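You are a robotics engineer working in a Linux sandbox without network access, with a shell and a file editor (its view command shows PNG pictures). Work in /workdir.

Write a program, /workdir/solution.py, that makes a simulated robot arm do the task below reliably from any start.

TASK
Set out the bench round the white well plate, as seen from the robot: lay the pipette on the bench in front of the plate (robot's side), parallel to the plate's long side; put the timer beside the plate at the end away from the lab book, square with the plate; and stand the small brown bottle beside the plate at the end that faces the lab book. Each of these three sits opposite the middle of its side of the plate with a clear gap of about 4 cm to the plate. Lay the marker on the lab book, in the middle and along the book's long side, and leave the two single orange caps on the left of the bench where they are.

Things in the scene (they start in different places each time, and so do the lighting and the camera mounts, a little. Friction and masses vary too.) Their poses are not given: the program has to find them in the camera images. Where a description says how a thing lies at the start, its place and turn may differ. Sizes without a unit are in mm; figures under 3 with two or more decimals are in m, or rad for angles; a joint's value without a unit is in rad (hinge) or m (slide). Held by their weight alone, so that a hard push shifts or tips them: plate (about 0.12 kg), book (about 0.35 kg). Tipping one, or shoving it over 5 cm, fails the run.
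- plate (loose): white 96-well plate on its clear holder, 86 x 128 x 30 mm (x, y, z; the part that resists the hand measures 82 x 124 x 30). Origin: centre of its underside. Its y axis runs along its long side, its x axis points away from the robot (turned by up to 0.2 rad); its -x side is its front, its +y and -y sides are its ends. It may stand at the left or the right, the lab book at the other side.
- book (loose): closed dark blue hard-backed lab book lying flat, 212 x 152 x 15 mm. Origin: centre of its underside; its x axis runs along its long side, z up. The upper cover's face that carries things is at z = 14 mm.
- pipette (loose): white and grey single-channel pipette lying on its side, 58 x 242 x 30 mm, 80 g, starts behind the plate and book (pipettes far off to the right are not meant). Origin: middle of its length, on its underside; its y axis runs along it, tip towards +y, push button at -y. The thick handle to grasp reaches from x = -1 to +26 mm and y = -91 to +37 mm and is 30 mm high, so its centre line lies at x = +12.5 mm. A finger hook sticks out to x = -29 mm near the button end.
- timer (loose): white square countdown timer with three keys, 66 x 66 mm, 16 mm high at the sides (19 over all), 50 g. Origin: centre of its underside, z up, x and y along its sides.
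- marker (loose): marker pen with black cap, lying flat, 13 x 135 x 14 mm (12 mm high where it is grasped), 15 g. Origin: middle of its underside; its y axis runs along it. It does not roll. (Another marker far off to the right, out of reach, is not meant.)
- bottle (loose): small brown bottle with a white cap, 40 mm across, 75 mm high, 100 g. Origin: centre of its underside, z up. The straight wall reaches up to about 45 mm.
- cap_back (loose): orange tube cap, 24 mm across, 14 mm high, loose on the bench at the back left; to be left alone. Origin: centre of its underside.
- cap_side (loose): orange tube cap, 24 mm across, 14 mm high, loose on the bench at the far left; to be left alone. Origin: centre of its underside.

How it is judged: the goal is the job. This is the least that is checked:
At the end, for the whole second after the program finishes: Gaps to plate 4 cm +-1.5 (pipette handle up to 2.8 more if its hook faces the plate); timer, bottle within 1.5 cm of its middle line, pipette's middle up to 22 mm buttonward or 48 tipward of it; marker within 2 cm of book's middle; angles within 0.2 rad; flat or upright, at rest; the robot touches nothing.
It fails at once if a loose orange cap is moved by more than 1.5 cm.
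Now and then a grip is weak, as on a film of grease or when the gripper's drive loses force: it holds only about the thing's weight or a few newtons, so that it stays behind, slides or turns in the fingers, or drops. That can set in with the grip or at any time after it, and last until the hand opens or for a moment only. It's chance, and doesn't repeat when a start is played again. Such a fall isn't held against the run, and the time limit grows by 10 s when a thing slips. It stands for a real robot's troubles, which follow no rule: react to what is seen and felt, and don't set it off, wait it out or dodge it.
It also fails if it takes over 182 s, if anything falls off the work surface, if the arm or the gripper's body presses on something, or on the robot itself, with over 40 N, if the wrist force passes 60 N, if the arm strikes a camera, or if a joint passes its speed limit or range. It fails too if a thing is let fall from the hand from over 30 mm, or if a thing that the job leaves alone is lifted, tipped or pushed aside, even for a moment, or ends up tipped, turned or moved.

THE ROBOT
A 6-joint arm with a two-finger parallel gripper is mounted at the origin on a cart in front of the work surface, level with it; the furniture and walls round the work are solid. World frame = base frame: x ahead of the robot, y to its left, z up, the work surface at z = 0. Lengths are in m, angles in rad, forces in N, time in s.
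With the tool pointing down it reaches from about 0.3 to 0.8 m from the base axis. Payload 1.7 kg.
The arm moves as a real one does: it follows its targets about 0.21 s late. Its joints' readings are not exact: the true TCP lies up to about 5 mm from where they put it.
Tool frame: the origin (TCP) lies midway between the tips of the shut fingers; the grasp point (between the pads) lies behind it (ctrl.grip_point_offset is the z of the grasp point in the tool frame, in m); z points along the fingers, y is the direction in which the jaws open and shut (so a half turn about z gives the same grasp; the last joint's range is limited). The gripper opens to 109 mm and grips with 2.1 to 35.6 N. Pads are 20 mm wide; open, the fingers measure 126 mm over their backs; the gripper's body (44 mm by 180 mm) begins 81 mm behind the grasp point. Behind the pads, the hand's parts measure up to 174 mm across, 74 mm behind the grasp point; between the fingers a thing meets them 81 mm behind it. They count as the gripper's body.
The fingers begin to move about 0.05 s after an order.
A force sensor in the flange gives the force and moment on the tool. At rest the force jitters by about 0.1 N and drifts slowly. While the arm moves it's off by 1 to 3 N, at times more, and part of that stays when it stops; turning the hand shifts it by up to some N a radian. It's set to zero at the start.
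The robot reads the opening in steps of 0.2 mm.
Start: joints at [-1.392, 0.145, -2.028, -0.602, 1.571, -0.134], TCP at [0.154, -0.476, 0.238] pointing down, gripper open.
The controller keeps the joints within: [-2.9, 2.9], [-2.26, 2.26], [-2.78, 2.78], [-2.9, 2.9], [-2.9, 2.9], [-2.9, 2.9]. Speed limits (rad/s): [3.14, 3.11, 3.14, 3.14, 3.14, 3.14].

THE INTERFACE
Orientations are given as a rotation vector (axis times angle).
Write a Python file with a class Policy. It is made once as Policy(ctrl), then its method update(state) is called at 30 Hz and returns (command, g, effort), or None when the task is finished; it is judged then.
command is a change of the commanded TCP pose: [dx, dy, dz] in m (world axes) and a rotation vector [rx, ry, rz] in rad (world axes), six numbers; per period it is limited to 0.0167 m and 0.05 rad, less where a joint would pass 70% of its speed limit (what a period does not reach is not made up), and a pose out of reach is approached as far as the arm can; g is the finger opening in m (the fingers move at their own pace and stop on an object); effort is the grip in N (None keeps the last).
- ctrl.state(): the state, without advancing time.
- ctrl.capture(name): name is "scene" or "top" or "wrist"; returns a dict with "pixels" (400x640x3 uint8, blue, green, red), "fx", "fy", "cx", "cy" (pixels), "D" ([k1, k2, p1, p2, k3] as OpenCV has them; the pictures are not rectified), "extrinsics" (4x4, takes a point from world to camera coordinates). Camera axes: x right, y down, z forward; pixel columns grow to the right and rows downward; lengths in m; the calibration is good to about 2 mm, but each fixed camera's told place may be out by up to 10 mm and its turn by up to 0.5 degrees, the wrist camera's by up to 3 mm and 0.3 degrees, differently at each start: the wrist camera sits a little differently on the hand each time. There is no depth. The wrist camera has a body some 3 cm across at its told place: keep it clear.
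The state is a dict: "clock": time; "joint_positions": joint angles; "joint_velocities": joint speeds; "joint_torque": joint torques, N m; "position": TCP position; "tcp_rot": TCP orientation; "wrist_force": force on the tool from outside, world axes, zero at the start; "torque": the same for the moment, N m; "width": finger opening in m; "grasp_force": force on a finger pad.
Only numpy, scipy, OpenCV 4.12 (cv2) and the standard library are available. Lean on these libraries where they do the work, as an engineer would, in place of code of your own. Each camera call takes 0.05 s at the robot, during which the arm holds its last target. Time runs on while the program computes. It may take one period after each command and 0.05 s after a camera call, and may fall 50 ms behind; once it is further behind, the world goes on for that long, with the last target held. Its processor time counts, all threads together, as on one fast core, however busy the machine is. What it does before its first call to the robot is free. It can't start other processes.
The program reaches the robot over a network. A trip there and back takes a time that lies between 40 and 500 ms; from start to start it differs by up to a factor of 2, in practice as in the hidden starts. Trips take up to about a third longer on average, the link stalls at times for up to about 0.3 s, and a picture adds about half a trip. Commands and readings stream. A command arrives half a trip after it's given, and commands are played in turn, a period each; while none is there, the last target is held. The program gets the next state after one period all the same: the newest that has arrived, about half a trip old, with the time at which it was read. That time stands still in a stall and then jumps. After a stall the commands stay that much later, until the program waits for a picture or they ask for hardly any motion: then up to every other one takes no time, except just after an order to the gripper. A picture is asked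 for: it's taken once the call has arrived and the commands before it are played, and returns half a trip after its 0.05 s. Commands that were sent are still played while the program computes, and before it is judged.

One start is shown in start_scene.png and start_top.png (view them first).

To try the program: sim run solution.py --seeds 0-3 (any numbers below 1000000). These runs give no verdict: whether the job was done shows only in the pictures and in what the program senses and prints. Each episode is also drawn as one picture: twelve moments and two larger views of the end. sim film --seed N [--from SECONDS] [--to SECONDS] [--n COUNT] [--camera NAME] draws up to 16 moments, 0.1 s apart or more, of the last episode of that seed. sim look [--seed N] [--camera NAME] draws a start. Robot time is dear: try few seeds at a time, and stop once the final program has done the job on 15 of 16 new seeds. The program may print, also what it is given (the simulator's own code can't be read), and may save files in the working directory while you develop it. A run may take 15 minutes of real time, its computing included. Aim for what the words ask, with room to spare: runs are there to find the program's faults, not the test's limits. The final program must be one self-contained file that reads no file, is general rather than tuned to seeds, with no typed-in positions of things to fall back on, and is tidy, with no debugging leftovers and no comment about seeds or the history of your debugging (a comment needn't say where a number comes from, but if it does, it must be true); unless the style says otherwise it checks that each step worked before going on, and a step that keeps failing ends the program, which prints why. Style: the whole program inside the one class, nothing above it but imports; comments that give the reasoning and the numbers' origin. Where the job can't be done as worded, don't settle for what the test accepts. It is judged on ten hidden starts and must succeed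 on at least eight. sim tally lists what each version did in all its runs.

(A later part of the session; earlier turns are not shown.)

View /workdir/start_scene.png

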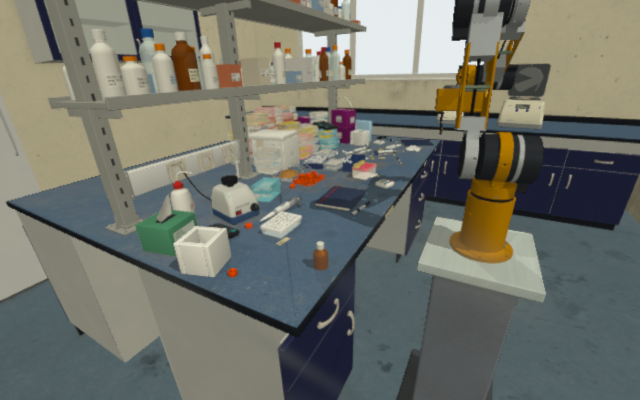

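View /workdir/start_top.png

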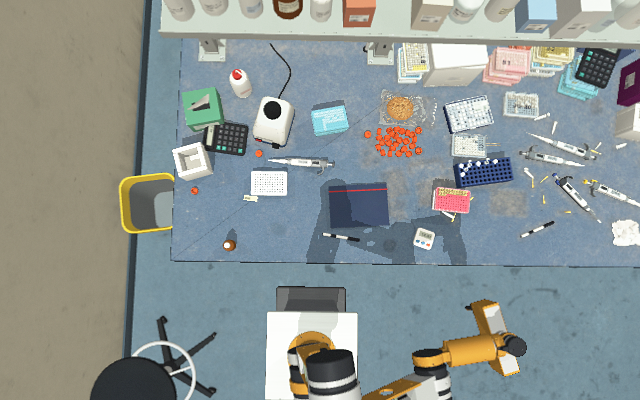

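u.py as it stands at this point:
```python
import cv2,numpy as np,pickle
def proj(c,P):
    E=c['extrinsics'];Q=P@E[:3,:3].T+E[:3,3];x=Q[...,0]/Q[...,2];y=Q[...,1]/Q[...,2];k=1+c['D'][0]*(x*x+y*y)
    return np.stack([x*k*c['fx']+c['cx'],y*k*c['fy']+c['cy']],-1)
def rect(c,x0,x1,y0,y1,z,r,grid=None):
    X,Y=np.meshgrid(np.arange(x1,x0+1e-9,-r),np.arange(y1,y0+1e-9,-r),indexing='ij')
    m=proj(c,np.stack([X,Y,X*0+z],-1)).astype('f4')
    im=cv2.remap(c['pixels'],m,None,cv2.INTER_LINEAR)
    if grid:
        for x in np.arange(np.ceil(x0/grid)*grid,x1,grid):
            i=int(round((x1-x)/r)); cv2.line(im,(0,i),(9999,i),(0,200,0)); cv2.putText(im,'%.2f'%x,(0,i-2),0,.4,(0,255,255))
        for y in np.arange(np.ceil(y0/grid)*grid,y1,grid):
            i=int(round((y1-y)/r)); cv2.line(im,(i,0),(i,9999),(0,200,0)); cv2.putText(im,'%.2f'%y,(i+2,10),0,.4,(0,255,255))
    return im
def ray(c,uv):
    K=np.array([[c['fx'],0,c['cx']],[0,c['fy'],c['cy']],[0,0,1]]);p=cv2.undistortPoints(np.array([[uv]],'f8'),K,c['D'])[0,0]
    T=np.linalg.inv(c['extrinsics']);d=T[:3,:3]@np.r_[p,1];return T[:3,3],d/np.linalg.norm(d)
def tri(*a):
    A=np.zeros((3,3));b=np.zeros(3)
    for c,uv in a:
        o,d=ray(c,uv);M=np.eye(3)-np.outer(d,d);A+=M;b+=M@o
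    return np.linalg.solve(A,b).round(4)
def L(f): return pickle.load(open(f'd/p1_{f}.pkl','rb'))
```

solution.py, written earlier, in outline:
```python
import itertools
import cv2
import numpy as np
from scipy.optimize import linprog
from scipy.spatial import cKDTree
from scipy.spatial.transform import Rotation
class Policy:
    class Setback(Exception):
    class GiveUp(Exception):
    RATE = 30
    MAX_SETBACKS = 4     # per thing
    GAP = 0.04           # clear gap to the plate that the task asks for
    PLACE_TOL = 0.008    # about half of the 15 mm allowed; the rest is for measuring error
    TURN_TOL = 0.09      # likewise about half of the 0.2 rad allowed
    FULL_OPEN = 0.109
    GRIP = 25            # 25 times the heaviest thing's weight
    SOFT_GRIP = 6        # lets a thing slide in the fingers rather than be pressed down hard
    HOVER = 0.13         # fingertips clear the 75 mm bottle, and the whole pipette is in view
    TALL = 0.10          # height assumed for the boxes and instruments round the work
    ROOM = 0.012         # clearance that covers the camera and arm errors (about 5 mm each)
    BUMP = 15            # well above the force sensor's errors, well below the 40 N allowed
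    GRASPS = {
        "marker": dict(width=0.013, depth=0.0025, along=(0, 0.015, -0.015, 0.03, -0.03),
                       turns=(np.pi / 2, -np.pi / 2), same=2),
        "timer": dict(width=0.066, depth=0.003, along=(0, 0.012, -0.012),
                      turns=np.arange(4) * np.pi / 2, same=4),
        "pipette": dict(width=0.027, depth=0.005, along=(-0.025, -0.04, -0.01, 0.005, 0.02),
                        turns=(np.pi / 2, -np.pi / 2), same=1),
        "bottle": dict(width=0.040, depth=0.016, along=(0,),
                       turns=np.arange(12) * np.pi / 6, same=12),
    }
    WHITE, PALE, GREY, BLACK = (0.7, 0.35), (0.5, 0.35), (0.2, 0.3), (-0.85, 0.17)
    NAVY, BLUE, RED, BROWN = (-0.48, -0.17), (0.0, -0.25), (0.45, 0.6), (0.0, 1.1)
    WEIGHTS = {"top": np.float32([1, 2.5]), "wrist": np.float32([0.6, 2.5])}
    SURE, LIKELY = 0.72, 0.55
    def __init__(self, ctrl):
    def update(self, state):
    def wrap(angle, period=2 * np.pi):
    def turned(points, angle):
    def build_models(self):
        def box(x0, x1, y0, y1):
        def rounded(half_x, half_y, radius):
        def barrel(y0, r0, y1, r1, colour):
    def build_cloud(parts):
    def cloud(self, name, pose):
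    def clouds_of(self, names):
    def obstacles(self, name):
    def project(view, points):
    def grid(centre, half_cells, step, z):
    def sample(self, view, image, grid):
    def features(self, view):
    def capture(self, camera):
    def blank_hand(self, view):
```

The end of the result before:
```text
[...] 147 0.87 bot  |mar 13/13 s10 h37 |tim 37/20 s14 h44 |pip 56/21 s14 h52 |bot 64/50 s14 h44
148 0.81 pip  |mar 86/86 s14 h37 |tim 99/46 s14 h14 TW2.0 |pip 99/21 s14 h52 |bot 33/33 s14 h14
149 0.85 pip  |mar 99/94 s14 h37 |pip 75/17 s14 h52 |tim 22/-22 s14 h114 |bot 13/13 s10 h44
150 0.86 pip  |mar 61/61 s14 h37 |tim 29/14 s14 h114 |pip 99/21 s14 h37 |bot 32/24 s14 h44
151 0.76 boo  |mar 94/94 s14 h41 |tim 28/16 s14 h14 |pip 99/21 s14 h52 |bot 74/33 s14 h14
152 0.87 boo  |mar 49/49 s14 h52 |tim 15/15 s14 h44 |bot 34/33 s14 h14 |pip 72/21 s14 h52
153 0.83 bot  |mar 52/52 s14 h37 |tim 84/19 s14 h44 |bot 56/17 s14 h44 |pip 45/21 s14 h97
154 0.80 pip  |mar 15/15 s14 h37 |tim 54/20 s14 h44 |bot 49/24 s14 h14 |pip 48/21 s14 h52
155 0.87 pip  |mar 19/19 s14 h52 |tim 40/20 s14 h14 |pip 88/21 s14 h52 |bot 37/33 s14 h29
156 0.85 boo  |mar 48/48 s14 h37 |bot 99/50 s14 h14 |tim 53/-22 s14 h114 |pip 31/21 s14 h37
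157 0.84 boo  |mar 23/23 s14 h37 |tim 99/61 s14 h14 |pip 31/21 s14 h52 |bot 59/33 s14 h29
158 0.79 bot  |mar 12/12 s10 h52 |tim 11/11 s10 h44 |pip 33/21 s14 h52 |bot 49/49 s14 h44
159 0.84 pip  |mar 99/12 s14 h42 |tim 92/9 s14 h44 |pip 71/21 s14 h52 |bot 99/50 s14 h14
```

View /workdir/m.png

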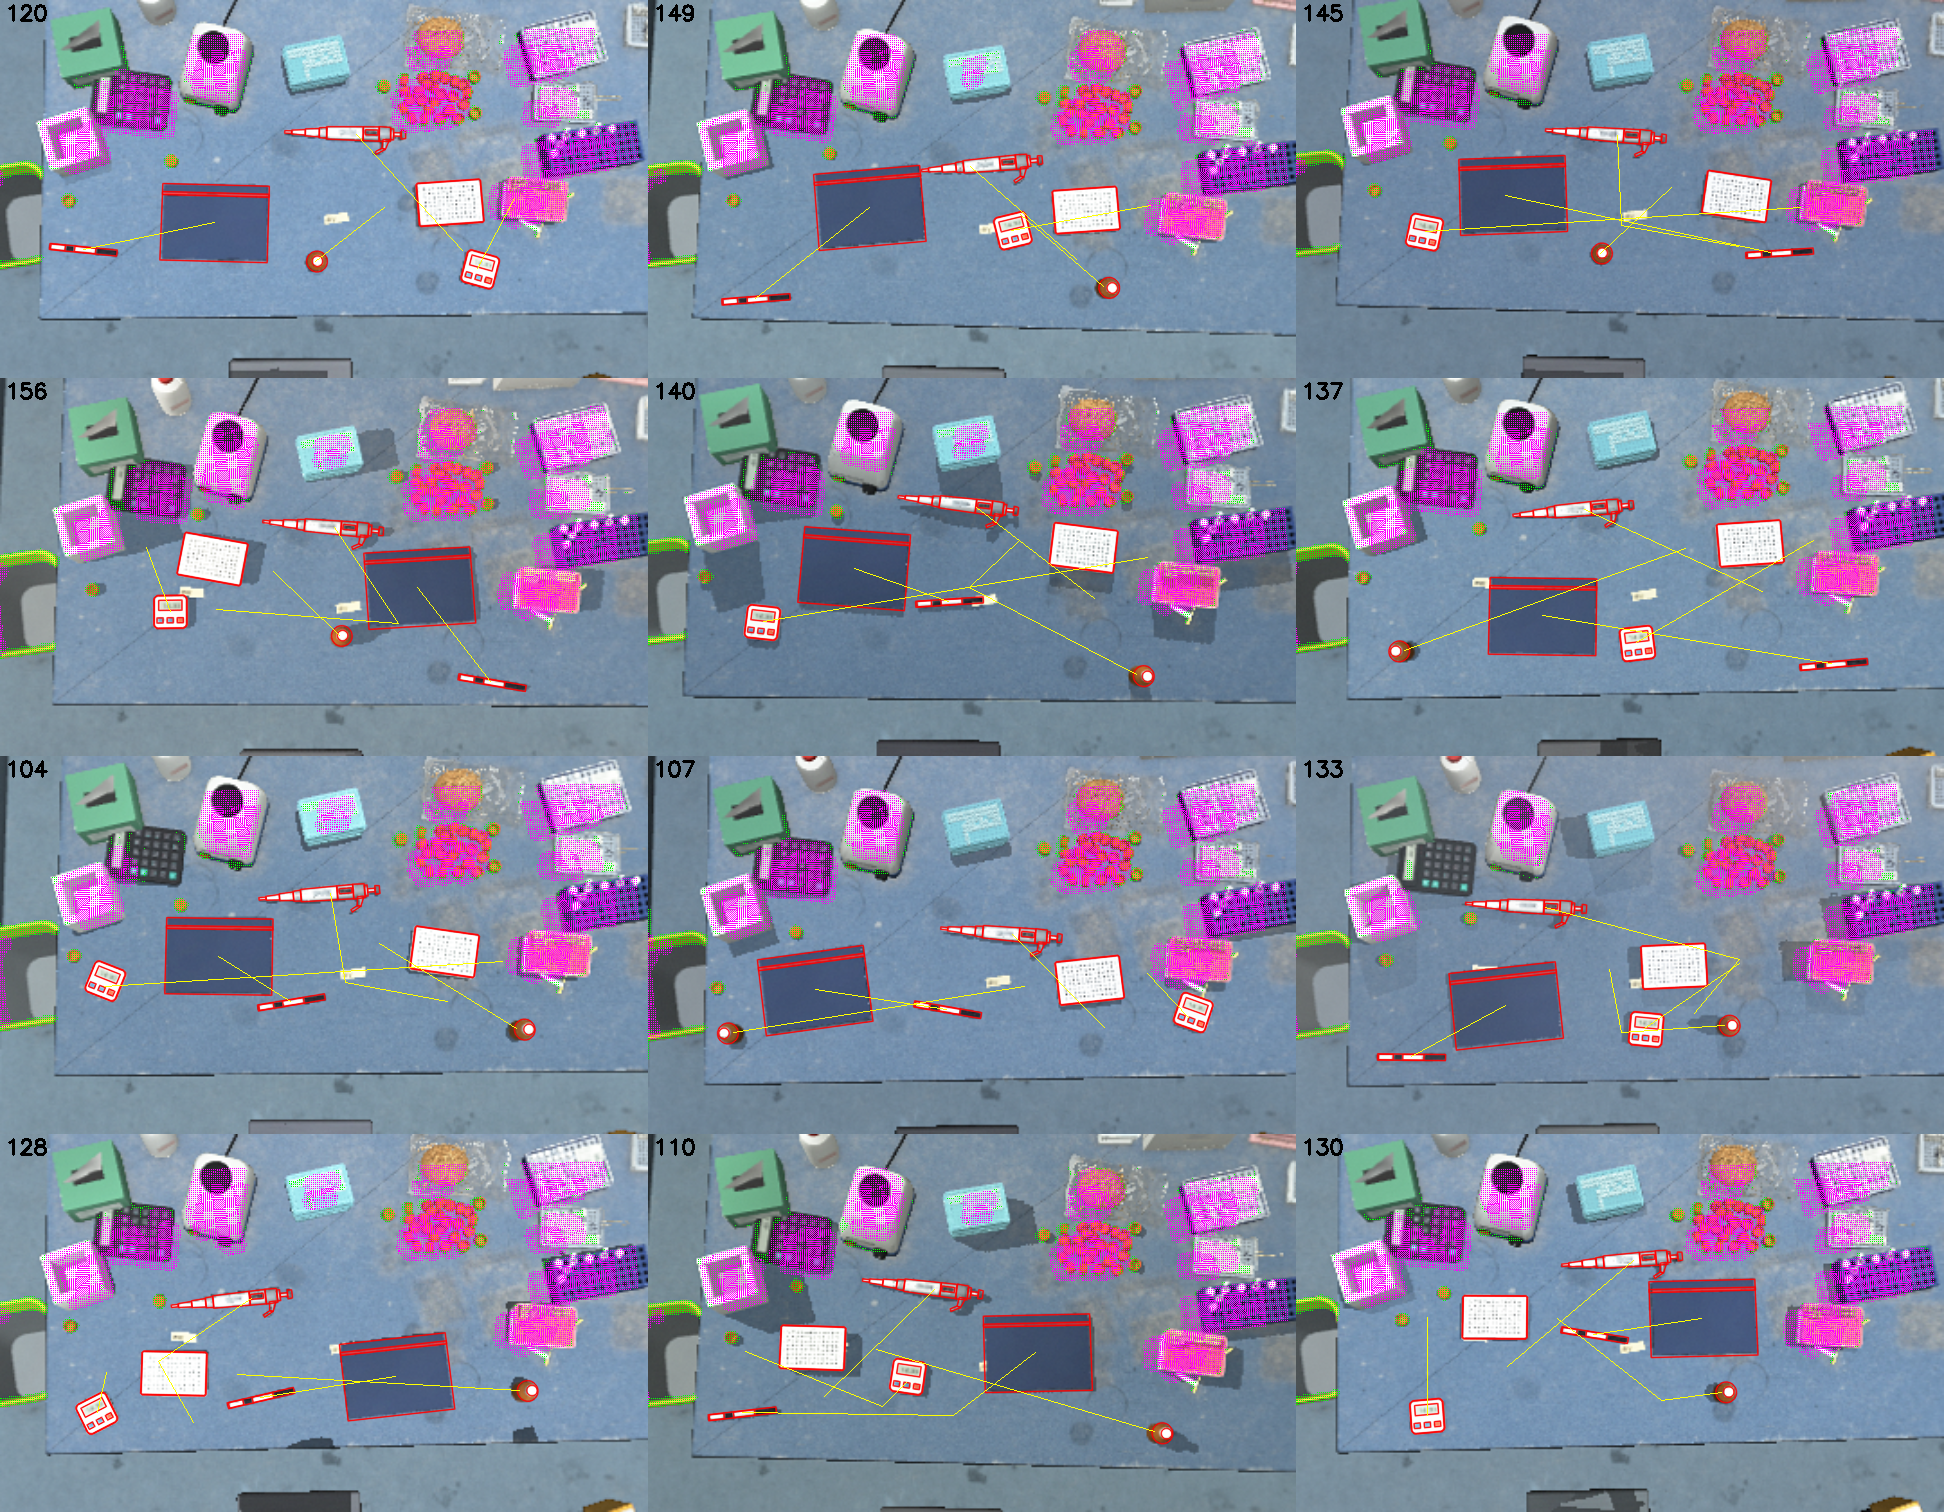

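```bash
cd /workdir; cat solution.py > p3.py; cat >> p3.py <<'E'
import pickle
_P=Policy
class Policy(_P):
    def set_out(s):
        np.set_printoptions(precision=3,suppress=True,linewidth=200)
        V=[s.ctrl.capture('top'),s.ctrl.capture('scene')]
        yield from s.survey()
        g=s.goal('timer');print(g,s.poses['plate'],s.top_error)
        for d in (-.08,0,.08):
            yield from s.travel(g[:2]+(-.07,d),0,.18); V.append(s.ctrl.capture('wrist'))
        k='%04d'%(V[0]['extrinsics'][0,3]*1e6%10000);print(k)
        pickle.dump((V,g,s.poses,s.top_error),open('d/c%s.pkl'%k,'wb'))
        raise s.GiveUp('x')
E
for s in 110 145 156; do sim run p3.py --seeds $s; done; python3 -c "
from u import *
import glob
from solution import Policy
p=Policy(None);rows=[]
for f in sorted(glob.glob('d/c*.pkl')):
    V,g,P,e=pickle.load(open(f,'rb'));r=[];print(f)
    for v in V[2:]:
        im=v['pixels'].copy();o=p.models['timer'][0][0]
        cv2.polylines(im,[np.int32(p.project(v,np.c_[p.turned(o,g[2])+g[:2],np.zeros(len(o))]))],True,(0,255,0));r.append(im)
    rows.append(np.hstack(r))
cv2.imwrite('m.png',np.vstack(rows))"
```

View /workdir/m.png

```text
seed 110: ran (15.05 s, 1.87 s of it while the program computed)
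  peaks (forces smoothed over 0.04 s; joint_speed as a share of its limit): {'wrist_N': 1.02, 'joint_speed': 0.24}
  printed:
    [0.536 0.412 0.012] [0.538 0.275 0.012] [0.015 0.008]
    2964
    Stopped: x
seed 110 drawn, picture: /workdir/pics/film_13_110.png
1 run
seed 145: ran (16.15 s, 2.29 s of it while the program computed)
  peaks (forces smoothed over 0.04 s; joint_speed as a share of its limit): {'wrist_N': 1.29, 'joint_speed': 0.29}
  printed:
    [ 0.546 -0.422 -0.098] [ 0.559 -0.286 -0.098] [ 0.003 -0.002]
    3419
    Stopped: x
seed 145 drawn, picture: /workdir/pics/film_14_145.png
1 run
seed 156: ran (14.04 s, 2.1 s of it while the program computed)
  peaks (forces smoothed over 0.04 s; joint_speed as a share of its limit): {'wrist_N': 1.02, 'joint_speed': 0.22}
  printed:
    [ 0.631  0.325 -0.15 ] [ 0.611  0.19  -0.15 ] [-0.006  0.019]
    3317
    Stopped: x
seed 156 drawn, picture: /workdir/pics/film_15_156.png
1 run
d/c2964.pkl
d/c3317.pkl
d/c3419.pkl
```

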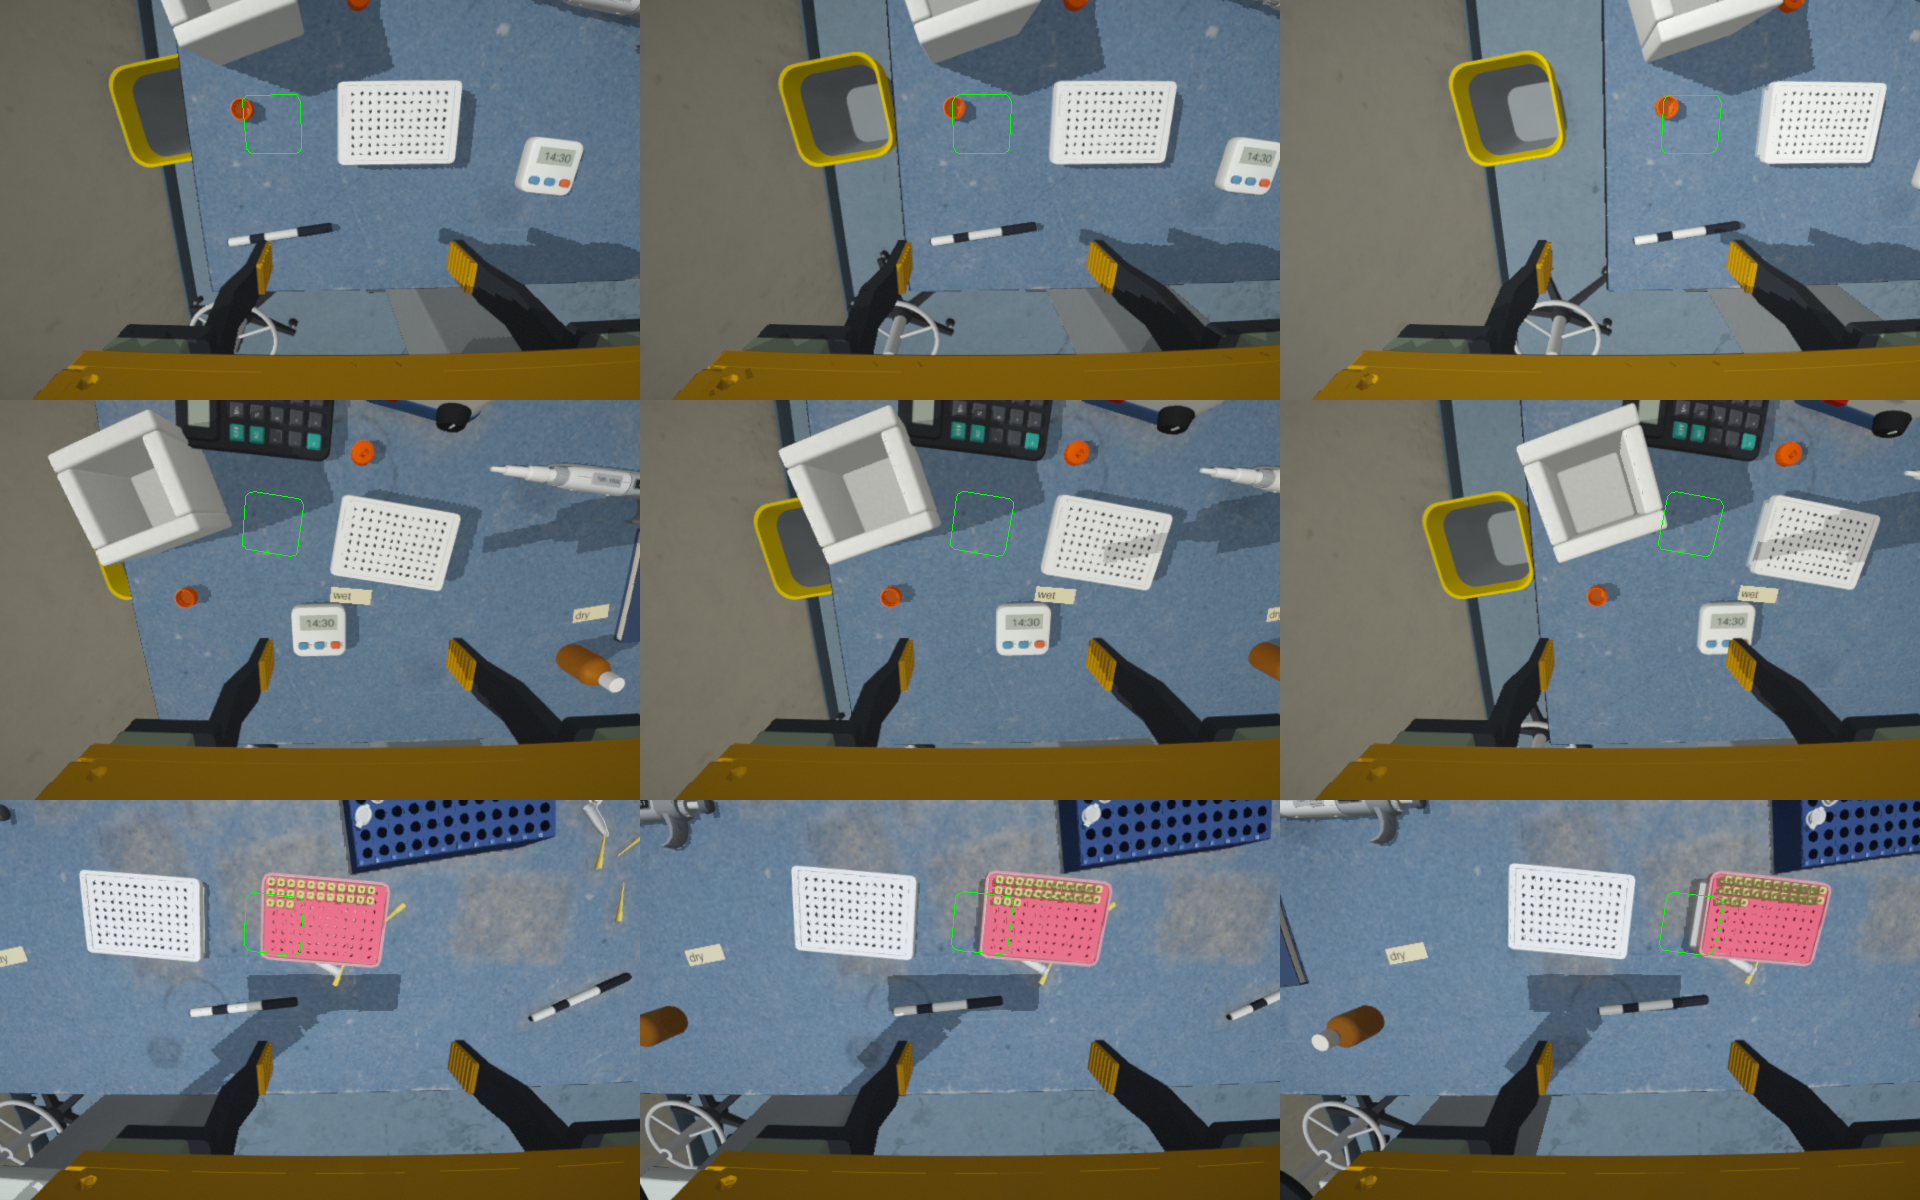

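```bash
cd /workdir; python3 -c "
from u import *
V=pickle.load(open('d/c3419.pkl','rb'))[0][2:]
print('pink top', tri((V[0],(381,167)),(V[1],(461,165)),(V[2],(533,163))),tri((V[0],(266,74)),(V[1],(350,72)),(V[2],(433,71))))
V=pickle.load(open('d/c3317.pkl','rb'))[0][2:]
print('white', tri((V[0],(108,166)),(V[1],(192,163)),(V[2],(279,161))),tri((V[0],(192,123)),(V[1],(283,121)),(V[2],(374,119))))
"
cat solution.py > p4.py; cat >> p4.py <<'E'
_P=Policy
class Policy(_P):
    def set_out(s):
        for n,xy,a,b in (('pink',(0.54,-0.48),.085,.035),('white',(0.635,0.39),.115,.085)):
            yield from s.travel(xy,0,.16)
            s.opening=0
            yield from s.glide([s.at_height(a)],0.04)
            yield from s.wait(.4)
            t=s.force_watch(2.5)
            r=yield from s.glide([s.at_height(b)],0.0015,t)
            print(n,r,s.state['position'])
            yield from s.glide([s.at_height(.16)],0.1)
        raise s.GiveUp('x')
E
sim run p4.py --seeds 145
```

```text
pink top [ 0.508  -0.5388  0.0536] [ 0.5956 -0.4253  0.0485]
white [0.601  0.4668 0.0838] [0.6377 0.3824 0.0827]
seed 145: ran (52.48 s)
  peaks (forces smoothed over 0.04 s; joint_speed as a share of its limit): {'wrist_N': 10.88, 'joint_speed': 0.31}
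  printed:
    pink True [ 0.54012344 -0.48049677  0.05253087]
    white True [0.63528799 0.38947294 0.09484113]
    Stopped: x
seed 145 drawn, picture: /workdir/pics/film_16_145.png
1 run
```

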